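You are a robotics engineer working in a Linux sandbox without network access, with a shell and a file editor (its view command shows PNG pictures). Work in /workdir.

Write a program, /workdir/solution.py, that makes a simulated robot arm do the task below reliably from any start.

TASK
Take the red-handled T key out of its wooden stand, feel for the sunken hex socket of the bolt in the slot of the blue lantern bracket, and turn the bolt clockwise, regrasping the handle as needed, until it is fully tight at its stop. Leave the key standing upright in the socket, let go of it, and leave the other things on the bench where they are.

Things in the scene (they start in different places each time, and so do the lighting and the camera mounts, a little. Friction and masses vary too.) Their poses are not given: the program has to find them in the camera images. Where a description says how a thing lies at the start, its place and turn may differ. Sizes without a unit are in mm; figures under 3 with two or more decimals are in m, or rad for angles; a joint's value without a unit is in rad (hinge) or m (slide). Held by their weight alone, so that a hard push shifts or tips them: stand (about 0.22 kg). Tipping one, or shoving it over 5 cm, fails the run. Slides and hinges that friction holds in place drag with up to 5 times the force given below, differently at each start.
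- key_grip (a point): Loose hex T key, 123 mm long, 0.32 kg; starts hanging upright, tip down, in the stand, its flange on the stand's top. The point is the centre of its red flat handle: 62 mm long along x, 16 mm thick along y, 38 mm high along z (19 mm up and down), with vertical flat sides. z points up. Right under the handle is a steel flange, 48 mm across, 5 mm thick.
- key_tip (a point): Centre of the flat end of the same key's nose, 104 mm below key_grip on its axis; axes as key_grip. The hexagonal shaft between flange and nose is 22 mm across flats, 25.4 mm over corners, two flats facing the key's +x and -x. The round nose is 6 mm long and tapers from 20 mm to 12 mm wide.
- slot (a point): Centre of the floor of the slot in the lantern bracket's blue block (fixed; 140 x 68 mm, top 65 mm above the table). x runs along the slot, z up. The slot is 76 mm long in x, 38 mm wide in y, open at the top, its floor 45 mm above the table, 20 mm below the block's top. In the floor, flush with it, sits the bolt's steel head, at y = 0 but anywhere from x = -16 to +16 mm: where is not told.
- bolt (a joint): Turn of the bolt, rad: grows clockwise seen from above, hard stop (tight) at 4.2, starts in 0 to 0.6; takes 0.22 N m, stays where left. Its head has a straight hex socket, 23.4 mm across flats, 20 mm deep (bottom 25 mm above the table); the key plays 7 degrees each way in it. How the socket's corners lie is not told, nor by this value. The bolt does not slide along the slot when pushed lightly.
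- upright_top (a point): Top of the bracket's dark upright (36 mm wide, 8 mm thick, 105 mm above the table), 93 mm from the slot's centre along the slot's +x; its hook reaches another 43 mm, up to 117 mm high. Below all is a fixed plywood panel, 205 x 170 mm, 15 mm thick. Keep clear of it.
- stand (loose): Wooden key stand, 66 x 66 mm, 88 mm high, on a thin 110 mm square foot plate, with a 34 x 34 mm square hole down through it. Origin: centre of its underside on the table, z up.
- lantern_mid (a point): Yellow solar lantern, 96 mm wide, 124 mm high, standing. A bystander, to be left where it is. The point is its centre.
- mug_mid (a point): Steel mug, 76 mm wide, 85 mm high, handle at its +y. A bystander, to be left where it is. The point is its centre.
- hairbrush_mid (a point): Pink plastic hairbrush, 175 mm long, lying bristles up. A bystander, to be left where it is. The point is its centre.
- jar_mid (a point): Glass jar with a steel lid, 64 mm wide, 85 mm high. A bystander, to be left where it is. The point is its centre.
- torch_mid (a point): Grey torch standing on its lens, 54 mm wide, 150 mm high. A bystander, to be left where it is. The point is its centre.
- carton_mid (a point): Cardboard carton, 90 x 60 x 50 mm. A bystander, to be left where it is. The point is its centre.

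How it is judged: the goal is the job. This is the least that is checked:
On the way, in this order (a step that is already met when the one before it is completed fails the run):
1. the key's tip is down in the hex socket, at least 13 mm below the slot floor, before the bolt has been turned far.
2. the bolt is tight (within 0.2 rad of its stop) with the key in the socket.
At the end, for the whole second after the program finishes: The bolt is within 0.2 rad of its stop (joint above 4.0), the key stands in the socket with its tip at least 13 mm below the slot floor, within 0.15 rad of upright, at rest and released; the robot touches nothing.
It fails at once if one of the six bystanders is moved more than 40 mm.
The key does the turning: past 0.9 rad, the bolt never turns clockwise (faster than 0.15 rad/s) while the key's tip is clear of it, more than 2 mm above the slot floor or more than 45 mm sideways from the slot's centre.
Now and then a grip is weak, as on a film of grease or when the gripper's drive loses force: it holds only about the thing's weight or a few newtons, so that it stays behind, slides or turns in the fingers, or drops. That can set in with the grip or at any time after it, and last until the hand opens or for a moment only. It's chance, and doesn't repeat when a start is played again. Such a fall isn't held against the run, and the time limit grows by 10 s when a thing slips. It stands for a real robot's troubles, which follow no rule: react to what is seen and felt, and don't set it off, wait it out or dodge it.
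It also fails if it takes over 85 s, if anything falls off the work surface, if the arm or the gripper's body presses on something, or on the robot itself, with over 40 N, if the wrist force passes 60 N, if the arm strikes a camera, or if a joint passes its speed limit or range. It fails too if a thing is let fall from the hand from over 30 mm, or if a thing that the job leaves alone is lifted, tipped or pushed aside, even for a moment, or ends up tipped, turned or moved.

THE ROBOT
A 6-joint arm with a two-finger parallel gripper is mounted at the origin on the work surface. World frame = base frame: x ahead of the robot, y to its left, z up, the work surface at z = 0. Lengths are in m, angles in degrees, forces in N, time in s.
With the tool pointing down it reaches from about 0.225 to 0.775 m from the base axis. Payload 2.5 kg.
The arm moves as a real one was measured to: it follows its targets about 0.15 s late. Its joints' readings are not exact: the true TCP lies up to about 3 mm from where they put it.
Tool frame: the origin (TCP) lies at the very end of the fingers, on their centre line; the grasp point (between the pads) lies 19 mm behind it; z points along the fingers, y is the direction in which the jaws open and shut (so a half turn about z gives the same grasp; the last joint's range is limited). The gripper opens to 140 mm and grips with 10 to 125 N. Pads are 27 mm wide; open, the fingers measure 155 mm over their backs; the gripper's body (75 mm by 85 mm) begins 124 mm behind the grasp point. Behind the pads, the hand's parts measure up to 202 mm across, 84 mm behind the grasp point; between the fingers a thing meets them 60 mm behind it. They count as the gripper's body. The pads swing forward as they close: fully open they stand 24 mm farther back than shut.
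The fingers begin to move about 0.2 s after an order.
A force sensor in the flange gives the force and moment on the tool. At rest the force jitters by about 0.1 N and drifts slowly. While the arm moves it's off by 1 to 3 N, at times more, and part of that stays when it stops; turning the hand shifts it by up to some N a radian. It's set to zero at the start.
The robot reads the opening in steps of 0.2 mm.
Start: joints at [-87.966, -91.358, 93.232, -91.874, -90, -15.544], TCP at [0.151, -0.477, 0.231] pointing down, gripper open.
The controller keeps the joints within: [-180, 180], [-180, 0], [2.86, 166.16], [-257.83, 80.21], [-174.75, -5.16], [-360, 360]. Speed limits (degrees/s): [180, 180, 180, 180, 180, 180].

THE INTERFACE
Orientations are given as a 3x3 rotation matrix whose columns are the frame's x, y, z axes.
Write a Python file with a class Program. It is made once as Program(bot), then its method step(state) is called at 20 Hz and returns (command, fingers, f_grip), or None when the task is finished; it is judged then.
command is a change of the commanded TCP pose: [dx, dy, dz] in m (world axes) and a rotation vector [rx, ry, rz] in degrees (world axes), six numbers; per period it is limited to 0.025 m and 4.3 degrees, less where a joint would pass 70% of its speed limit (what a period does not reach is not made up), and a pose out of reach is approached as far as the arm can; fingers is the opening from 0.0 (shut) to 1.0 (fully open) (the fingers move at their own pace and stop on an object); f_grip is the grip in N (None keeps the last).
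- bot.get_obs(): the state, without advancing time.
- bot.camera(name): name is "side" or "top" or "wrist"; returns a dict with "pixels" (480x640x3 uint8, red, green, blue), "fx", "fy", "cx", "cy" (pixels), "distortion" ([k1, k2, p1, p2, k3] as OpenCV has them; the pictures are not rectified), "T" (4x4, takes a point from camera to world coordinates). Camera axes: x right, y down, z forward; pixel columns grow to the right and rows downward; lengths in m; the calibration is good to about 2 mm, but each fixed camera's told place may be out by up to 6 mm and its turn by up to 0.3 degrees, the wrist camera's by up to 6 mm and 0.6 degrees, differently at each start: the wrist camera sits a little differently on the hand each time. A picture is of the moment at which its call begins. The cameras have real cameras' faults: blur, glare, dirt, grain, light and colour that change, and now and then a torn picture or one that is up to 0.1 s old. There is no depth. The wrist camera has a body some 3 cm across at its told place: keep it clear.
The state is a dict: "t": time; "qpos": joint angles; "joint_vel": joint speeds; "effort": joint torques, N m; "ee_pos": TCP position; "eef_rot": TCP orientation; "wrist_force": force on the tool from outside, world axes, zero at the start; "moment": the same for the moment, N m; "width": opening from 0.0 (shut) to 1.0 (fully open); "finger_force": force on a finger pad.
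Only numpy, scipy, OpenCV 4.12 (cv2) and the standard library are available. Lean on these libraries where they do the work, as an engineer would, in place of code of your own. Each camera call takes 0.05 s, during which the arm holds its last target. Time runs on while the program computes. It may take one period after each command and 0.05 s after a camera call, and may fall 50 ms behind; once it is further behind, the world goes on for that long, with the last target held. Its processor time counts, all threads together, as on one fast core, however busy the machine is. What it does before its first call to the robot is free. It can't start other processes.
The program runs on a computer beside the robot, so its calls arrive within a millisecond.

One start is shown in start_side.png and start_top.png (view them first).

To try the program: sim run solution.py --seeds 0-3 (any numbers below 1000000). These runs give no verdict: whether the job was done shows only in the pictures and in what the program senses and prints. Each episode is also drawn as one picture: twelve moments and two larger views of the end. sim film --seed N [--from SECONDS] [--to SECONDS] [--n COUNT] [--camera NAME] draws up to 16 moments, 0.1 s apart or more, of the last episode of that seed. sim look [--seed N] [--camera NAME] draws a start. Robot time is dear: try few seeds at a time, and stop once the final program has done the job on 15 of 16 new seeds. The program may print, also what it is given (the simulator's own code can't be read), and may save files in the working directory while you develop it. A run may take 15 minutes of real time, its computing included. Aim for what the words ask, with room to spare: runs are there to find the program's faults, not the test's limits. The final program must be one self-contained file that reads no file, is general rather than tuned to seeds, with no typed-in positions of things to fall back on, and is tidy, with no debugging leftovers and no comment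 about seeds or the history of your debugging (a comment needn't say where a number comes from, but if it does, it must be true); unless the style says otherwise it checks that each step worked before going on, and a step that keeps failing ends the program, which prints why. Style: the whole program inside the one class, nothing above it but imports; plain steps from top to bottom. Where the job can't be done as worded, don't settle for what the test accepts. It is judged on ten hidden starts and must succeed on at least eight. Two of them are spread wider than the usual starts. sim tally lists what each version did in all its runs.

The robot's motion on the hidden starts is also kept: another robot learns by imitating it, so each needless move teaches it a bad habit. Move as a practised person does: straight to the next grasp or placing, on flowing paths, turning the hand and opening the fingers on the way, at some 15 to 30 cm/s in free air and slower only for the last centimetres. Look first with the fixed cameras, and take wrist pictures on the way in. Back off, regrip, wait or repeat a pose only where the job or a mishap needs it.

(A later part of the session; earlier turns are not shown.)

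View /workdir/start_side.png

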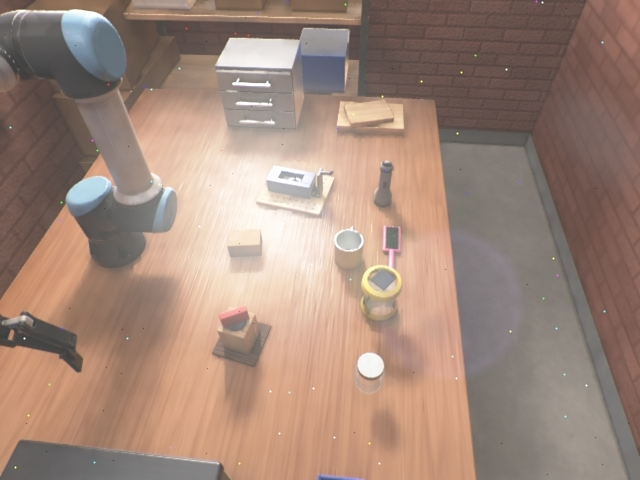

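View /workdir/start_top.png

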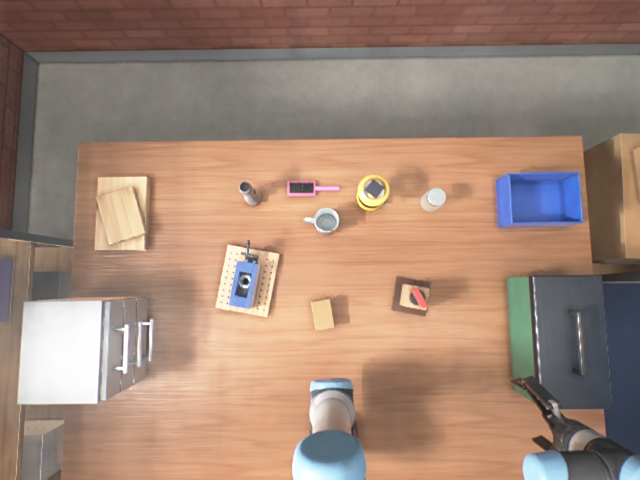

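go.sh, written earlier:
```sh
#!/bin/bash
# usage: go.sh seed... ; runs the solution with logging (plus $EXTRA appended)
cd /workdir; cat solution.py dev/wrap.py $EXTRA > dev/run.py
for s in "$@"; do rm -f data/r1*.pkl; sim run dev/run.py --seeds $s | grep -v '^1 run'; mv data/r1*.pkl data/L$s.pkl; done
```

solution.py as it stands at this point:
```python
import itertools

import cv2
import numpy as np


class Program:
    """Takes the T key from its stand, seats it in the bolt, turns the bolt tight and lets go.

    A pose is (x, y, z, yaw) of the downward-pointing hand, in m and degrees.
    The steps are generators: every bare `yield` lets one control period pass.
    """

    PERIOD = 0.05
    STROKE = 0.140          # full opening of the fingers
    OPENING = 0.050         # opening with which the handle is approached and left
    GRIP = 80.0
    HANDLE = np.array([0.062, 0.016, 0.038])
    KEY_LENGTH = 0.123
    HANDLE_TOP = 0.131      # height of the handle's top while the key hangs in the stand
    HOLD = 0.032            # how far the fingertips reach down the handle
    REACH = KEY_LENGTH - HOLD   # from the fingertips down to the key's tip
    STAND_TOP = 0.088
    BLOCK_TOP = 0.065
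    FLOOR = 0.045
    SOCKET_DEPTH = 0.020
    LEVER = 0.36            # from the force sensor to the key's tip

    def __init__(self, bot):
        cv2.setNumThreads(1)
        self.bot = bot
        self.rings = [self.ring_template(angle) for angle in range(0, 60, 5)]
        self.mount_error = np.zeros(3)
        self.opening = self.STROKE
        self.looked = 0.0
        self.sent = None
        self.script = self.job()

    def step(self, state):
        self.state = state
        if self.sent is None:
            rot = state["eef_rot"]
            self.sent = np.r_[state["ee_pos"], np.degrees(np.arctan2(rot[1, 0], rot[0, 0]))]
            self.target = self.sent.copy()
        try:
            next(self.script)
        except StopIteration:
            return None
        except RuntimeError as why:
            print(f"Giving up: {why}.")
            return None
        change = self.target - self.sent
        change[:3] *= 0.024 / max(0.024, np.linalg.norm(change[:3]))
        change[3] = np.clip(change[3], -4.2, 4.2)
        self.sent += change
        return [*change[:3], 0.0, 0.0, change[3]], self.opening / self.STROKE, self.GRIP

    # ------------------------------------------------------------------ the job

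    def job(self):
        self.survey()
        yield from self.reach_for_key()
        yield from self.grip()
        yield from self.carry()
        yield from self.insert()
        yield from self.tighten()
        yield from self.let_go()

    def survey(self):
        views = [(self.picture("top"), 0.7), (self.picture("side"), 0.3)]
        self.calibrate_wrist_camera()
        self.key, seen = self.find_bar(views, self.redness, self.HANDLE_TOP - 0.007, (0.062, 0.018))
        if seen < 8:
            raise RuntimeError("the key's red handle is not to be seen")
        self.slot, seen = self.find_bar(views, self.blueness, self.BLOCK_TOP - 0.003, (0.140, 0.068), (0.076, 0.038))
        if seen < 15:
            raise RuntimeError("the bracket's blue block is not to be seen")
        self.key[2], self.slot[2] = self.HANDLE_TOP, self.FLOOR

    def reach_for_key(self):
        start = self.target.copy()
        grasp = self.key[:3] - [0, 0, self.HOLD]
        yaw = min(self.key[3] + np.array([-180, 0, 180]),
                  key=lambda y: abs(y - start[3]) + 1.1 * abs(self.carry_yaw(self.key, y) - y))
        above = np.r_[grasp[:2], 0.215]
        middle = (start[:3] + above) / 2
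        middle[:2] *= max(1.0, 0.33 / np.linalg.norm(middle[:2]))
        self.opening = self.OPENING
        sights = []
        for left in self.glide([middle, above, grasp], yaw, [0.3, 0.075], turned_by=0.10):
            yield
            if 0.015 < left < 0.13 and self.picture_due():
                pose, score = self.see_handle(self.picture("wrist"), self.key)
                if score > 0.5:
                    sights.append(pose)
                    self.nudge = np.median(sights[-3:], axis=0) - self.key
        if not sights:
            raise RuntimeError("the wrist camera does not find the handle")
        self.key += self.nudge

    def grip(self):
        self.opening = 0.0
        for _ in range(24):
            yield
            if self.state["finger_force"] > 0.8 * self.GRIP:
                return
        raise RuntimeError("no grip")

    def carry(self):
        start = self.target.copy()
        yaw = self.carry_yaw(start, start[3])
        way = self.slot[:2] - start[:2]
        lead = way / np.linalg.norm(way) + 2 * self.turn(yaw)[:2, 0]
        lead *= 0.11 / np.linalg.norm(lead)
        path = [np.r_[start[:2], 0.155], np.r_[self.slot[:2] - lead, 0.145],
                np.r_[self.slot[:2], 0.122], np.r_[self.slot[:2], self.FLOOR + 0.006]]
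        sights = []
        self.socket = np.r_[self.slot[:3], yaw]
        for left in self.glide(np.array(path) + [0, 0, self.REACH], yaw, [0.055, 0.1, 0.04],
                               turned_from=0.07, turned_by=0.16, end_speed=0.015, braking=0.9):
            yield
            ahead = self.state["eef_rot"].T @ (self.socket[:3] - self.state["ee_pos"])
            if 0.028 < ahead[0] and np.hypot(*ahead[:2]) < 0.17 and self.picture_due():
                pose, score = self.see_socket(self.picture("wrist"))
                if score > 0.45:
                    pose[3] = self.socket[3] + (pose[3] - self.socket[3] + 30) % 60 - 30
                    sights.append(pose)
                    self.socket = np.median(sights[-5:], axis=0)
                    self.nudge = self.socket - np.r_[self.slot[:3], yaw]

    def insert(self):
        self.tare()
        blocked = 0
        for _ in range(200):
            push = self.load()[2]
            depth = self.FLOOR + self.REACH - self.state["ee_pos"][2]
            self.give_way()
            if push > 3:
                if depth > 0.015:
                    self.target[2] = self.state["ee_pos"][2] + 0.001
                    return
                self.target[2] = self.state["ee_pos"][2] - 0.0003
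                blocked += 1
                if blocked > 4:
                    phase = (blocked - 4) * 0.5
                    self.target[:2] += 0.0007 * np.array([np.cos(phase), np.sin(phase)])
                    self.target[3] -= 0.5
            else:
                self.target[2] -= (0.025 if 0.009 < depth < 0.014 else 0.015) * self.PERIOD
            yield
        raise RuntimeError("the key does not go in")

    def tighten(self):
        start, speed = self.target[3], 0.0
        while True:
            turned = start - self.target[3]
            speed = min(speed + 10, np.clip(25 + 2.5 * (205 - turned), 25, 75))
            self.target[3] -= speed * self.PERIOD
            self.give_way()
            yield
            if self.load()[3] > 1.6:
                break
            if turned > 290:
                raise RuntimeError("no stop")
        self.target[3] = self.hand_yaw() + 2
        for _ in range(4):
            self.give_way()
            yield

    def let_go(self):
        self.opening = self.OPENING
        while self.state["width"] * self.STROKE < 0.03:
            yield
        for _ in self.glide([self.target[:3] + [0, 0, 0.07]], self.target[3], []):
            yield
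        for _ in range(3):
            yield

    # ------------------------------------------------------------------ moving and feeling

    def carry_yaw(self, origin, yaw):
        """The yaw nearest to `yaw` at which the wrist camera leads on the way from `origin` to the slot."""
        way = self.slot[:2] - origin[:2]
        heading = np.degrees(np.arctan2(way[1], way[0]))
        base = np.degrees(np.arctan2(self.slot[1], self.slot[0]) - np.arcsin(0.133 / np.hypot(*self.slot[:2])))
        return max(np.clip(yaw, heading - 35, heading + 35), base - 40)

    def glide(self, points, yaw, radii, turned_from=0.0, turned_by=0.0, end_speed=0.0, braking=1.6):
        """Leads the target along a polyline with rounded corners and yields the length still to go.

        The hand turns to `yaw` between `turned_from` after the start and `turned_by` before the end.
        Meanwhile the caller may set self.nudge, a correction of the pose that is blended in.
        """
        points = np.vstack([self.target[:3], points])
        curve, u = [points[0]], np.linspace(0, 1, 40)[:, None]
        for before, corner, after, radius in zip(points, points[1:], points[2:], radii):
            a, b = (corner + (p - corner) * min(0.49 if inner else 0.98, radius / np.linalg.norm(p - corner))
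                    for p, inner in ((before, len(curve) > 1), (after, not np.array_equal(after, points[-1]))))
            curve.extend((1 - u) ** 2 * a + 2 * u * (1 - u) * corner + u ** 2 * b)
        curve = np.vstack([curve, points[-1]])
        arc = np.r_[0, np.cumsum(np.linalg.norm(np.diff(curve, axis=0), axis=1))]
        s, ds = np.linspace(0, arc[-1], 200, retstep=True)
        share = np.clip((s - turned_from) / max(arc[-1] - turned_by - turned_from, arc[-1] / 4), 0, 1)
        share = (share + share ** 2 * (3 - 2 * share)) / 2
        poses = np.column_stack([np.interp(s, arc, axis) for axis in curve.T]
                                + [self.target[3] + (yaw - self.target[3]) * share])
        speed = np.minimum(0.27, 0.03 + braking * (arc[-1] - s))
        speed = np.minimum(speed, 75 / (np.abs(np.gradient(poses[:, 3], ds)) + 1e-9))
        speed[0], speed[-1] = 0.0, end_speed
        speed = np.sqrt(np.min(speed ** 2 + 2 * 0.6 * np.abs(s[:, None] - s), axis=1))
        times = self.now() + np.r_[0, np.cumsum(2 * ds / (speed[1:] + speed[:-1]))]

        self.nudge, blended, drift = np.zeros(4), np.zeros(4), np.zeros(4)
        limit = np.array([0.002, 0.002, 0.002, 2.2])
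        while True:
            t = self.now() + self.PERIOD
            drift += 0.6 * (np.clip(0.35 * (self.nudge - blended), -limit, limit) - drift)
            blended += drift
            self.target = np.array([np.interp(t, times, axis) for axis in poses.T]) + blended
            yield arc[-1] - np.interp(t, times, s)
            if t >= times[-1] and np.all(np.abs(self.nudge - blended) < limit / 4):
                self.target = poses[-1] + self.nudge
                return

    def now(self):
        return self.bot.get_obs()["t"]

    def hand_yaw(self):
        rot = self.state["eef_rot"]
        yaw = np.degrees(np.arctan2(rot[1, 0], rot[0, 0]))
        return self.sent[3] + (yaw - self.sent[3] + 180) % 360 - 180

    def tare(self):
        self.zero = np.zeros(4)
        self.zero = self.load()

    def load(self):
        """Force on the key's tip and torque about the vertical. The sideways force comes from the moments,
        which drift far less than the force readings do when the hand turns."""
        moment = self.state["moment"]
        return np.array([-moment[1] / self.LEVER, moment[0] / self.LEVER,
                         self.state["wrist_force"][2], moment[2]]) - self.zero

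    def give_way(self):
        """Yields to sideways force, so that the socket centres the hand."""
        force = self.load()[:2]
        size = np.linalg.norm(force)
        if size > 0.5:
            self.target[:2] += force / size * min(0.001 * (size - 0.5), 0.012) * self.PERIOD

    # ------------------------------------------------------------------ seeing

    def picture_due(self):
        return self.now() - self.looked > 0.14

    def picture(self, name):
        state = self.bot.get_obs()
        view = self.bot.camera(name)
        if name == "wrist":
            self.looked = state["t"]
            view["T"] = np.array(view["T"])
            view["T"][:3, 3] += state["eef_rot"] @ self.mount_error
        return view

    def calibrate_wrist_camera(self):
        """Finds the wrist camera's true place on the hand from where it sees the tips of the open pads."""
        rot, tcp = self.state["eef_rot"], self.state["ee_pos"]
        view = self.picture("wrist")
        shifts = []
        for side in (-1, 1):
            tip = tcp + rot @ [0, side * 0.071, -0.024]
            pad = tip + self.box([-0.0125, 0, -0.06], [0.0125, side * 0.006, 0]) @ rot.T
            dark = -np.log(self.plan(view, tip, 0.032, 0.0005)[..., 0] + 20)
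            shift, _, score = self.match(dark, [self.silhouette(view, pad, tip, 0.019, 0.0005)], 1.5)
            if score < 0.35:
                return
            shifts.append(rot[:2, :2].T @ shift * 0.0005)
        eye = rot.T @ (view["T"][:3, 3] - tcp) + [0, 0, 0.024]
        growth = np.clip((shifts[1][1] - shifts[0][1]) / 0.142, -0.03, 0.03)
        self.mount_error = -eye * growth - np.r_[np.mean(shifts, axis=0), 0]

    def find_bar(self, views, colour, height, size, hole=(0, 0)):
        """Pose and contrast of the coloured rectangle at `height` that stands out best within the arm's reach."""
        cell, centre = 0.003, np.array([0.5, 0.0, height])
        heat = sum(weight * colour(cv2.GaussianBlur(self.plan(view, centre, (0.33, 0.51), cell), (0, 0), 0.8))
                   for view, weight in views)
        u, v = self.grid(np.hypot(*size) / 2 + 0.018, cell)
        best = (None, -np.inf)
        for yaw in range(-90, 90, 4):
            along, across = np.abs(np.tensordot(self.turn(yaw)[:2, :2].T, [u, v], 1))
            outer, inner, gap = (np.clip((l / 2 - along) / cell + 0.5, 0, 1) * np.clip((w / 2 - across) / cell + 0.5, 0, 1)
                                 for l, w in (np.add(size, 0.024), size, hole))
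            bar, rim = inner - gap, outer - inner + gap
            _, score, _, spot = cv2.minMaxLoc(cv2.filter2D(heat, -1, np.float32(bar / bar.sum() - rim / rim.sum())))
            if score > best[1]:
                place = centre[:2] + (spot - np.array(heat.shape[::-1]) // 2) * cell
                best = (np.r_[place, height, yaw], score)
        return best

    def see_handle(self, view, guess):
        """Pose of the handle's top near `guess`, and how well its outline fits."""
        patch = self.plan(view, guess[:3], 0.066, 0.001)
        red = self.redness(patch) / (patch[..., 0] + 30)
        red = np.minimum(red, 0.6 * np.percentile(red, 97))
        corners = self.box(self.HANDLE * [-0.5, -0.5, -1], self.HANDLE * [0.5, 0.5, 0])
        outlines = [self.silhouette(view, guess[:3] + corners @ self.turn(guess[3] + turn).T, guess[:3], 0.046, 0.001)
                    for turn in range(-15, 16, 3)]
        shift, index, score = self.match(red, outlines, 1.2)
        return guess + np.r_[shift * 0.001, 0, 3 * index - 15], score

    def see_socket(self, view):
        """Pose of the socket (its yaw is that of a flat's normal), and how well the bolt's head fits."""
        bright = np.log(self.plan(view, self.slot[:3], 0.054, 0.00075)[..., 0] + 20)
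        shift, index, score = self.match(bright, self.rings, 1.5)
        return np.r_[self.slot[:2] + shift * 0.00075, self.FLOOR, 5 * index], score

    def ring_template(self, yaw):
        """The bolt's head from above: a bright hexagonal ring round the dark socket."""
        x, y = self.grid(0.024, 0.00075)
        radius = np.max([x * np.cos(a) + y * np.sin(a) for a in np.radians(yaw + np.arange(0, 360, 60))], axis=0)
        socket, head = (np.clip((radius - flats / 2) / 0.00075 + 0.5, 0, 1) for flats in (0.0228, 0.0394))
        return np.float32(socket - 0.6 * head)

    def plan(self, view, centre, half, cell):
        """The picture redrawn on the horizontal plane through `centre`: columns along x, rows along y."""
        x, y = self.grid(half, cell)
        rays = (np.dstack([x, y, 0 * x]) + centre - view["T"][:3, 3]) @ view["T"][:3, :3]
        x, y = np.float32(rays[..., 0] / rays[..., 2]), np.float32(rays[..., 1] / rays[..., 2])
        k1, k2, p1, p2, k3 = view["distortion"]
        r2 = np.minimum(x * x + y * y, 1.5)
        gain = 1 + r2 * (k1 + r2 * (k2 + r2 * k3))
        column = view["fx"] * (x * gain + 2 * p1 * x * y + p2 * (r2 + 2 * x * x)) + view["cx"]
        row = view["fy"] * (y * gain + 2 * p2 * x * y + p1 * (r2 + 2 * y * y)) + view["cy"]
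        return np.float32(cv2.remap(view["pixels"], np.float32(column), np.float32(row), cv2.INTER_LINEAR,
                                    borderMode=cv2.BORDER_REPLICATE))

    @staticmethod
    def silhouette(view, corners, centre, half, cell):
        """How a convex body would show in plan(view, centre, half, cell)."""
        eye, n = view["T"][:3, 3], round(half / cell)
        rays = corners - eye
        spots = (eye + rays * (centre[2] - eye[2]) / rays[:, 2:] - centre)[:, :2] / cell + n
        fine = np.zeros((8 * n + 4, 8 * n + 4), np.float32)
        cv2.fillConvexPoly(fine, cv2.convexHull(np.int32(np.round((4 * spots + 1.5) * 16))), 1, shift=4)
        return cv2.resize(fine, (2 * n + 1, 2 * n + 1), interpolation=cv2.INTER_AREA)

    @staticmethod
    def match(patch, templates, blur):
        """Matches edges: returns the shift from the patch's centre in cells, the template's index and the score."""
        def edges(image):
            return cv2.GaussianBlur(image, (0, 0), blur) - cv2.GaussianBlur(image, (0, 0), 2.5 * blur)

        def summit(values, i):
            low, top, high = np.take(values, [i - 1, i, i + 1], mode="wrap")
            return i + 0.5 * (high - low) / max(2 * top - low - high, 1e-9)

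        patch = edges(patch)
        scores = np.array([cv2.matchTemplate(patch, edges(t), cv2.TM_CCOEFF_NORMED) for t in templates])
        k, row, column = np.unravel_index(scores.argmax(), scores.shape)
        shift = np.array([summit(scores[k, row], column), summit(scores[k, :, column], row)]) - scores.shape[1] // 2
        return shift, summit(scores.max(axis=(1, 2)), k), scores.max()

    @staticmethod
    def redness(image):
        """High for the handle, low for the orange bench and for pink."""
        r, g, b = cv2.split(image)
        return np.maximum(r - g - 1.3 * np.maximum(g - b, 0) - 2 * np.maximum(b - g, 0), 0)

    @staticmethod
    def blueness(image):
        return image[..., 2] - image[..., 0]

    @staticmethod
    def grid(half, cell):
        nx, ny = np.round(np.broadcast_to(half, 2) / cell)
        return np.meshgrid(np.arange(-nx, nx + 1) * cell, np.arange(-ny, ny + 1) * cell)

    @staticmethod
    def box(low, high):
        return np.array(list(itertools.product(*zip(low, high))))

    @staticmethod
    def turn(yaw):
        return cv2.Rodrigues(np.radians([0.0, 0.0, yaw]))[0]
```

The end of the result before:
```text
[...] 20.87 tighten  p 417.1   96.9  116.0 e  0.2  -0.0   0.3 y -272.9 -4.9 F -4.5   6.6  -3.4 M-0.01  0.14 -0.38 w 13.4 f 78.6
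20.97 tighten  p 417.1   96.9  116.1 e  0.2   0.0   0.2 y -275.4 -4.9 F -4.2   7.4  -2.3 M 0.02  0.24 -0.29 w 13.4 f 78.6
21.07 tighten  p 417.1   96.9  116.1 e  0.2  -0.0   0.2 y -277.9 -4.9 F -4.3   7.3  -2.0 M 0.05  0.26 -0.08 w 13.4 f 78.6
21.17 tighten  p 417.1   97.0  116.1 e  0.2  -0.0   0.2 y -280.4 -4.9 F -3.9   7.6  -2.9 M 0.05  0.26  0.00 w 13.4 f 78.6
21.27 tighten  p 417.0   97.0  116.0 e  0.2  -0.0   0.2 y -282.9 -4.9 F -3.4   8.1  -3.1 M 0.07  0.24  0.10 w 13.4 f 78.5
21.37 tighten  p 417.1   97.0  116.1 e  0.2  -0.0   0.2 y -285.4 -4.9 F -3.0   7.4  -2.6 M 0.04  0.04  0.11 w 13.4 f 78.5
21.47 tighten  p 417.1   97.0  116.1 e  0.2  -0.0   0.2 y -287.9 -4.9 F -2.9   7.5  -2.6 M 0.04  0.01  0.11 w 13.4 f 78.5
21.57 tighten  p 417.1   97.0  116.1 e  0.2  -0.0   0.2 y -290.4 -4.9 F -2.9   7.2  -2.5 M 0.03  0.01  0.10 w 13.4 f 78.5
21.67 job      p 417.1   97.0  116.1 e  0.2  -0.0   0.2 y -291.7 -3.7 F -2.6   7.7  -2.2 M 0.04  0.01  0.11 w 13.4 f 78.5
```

```bash
cd /workdir; python - <<'E'
s=open('solution.py').read()
a=s.index('    def insert(self):'); b=s.index('    def let_go(self):')
s=s[:a]+'''    def insert(self):
        self.tare()
        blocked, stir = 0, np.zeros(4)
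        for _ in range(240):
            push = self.load()[2]
            depth = self.FLOOR + self.REACH - self.state["ee_pos"][2]
            self.give_way()
            if push > 2.5 and depth > 0.015:
                self.target[2] = self.state["ee_pos"][2] + 0.0007
                return
            if push > 2.5:
                self.target[2] = self.state["ee_pos"][2] - 0.0001
                blocked += 1
                t = max(blocked - 2, 0) * self.PERIOD
                radius = min(0.008 * t, 0.0024)
                twist = min(9 * max(t - 0.9, 0), 34) * np.sin(1.5 * (t - 0.9))
                before, stir = stir, np.array([radius * np.cos(8 * t), radius * np.sin(8 * t), 0, twist])
                self.target += stir - before
            else:
                self.target[2] -= (0.025 if 0.009 < depth < 0.014 else 0.015) * self.PERIOD
            yield
        raise RuntimeError("the key does not go in")

    def tighten(self):
        start, speed, torques = self.target[3], 0.0, []
        while True:
            turned = start - self.target[3]
            speed = min(speed + 10, np.clip(25 + 2.5 * (212 - turned), 25, 75))
            self.target[3] -= speed * self.PERIOD
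            self.give_way()
            yield
            torques.append(self.load()[3])
            if turned > 195 and torques[-1] > np.median(torques[-25:]) + 0.25:
                break
            if turned > 290:
                raise RuntimeError("no stop")
        self.target[3] = self.hand_yaw() + 4
        for _ in range(3):
            self.give_way()
            yield

'''+s[b:]
s=s.replace('''            view["T"][:3, 3] += state["eef_rot"] @ self.mount_error
''','''            view["T"][:3, 3] += state["eef_rot"] @ self.mount_error
            if state["t"] > self.state["t"]: pass
''').replace('''            if state["t"] > self.state["t"]: pass
''','''            view["T"][:3, 3] -= self.EXPOSURE_LAG * self.velocity
''')
s=s.replace('''        self.state = state
        if self.sent''','''        if state["t"] > self.state["t"]:
            self.velocity = (state["ee_pos"] - self.state["ee_pos"]) / (state["t"] - self.state["t"])
        self.state = state
        if self.sent''')
s=s.replace('''        self.sent = None
''','''        self.sent = None
        self.velocity = np.zeros(3)
        self.state = bot.get_obs()
''')
s=s.replace('''    LEVER =''','''    EXPOSURE_LAG = 0.012    # a blurred picture shows where the camera was this much earlier
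    LEVER =''')
s=s.replace("np.clip(yaw, heading - 35, heading + 35), base - 40)","np.clip(yaw, heading - 45, heading + 45), base - 40)")
s=s.replace("self.socket = np.r_[self.slot[:3], yaw]","self.socket = np.r_[self.slot[:3], yaw + np.clip(np.degrees(np.arctan2(way[1], way[0])) - yaw, -20, 20)]")
s=s.replace("braking=0.9","braking=1.2")
open('solution.py','w').write(s)
E
cat > dev/truth.py <<'E'
import pickle,sys,numpy as np
np.set_printoptions(precision=1,suppress=True,linewidth=150)
for f in sys.argv[1:]:
    log,pics=pickle.load(open(f'data/L{f}.pkl','rb'))
    ins=[s for s in log if s['tag']=='insert']; T=[s for s in log if s['tag']=='tighten']
    if len(T)<40: print(f,'no turn'); continue
    M0=ins[0]['moment']; A=[];b=[]
    for s in T[15:]:
        R=s['eef_rot'][:2,:2]; M=s['moment']-M0; F=np.array([-M[1],M[0]])/.36
        A.append(np.c_[np.eye(2),-R]); b.append(s['ee_pos'][:2]*1e3+F/2.7)
    x=np.linalg.lstsq(np.vstack(A),np.concatenate(b),rcond=None)[0]
    R=ins[0]['eef_rot'][:2,:2]; aim=ins[0]['cp'][:2]*1e3
    mz=np.array([s['moment'][2]-M0[2] for s in T]); yaw=np.unwrap([np.arctan2(s['eef_rot'][1,0],s['eef_rot'][0,0]) for s in T])*57.3
    drag=np.median(mz); e=np.argmax(mz>drag/2)
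    print(f,'g',x[2:],'sock err(tool)',R.T@(aim-x[:2]),'tip err',R.T@(aim-x[:2])+x[2:],f"ins {len(ins)*.05:.1f}s dyaw {ins[-1]['cyaw']-ins[0]['cyaw']:.0f} zb {ins[-1]['ee_pos'][2]*1e3:.1f} drag {drag:.2f} peak {mz.max():.2f} engage {yaw[0]-yaw[e]:.0f} turn {yaw[e]-yaw.min():.0f} q6 {T[-1]['qpos'][5]:.0f} minf {min(s['finger_force'] for s in log if s['tag'] in('carry','insert','tighten')):.0f}")
E
dev/go.sh 1 2 11 18 37 0; python dev/truth.py 1 2 11 18 37 0
```

```text
seed 1: ran (16.75 s, 0.25 s of it while the program computed)
  peaks (forces smoothed over 0.04 s; joint_speed as a share of its limit): {'wrist_N': 16.33, 'joint_speed': 0.42}
  printed:
    reach_for_key@0.0 grip@3.5 carry@4.0 insert@7.5 tighten@9.2 let_go@13.7 job@15.3
seed 1 drawn, picture: /workdir/pics/film_17_1.png
seed 2: ran (18.48 s, 0.23 s of it while the program computed)
  peaks (forces smoothed over 0.04 s; joint_speed as a share of its limit): {'wrist_N': 13.05, 'joint_speed': 0.41}
  printed:
    reach_for_key@0.0 grip@4.6 carry@5.0 insert@8.4 tighten@11.2 let_go@15.4 job@17.0
seed 2 drawn, picture: /workdir/pics/film_18_2.png
seed 11: ran (19.68 s, 0.18 s of it while the program computed)
  peaks (forces smoothed over 0.04 s; joint_speed as a share of its limit): {'wrist_N': 15.24, 'joint_speed': 0.41}
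  printed:
    reach_for_key@0.0 grip@4.9 carry@5.3 insert@9.6 tighten@12.4 let_go@16.6 job@18.2
seed 11 drawn, picture: /workdir/pics/film_19_11.png
seed 18: ran (17.32 s, 0.27 s of it while the program computed)
  peaks (forces smoothed over 0.04 s; joint_speed as a share of its limit): {'wrist_N': 12.54, 'joint_speed': 0.41}
  printed:
    reach_for_key@0.0 grip@3.0 carry@3.4 insert@7.6 tighten@9.2 let_go@14.3 job@15.9
seed 18 drawn, picture: /workdir/pics/film_20_18.png
seed 37: ran (18.46 s, 0.26 s of it while the program computed)
  peaks (forces smoothed over 0.04 s; joint_speed as a share of its limit): {'wrist_N': 18.83, 'joint_speed': 0.41}
  printed:
    reach_for_key@0.0 grip@3.9 carry@4.3 insert@7.8 tighten@10.6 let_go@15.4 job@17.0
seed 37 drawn, picture: /workdir/pics/film_21_37.png
seed 0: ran (20.42 s, 0.22 s of it while the program computed)
  peaks (forces smoothed over 0.04 s; joint_speed as a share of its limit): {'wrist_N': 17.43, 'joint_speed': 0.42}
  printed:
    reach_for_key@0.0 grip@5.1 carry@5.5 insert@9.4 tighten@12.5 let_go@17.4 job@19.0
seed 0 drawn, picture: /workdir/pics/film_22_0.png
1 g [1.4 0.5] sock err(tool) [-1.  -0.5] tip err [ 0.5 -0.1] ins 1.8s dyaw 0 zb 116.1 drag 0.43 peak 0.85 engage 11 turn 229 q6 122 minf 78
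2 g [0.4 0.1] sock err(tool) [0.1 2.2] tip err [0.5 2.2] ins 2.9s dyaw 0 zb 117.1 drag 0.33 peak 0.71 engage 11 turn 221 q6 308 minf 78
11 g [1.2 0.1] sock err(tool) [-1.1  1.7] tip err [0.1 1.8] ins 2.9s dyaw 0 zb 116.6 drag 1.01 peak 1.37 engage 11 turn 221 q6 254 minf 78
18 g [-0.4  0.4] sock err(tool) [-0.3  0.3] tip err [-0.7  0.7] ins 1.7s dyaw 0 zb 117.5 drag 0.51 peak 0.93 engage 11 turn 242 q6 193 minf 78
37 g [1.  0.1] sock err(tool) [ 3.6 -1.3] tip err [ 4.6 -1.2] ins 2.8s dyaw 0 zb 115.9 drag 0.29 peak 0.73 engage 9 turn 239 q6 170 minf 79
0 g [5.4 0.8] sock err(tool) [-2.  -1.5] tip err [ 3.5 -0.7] ins 3.1s dyaw 1 zb 116.3 drag 0.93 peak 1.38 engage 8 turn 242 q6 289 minf 78
```

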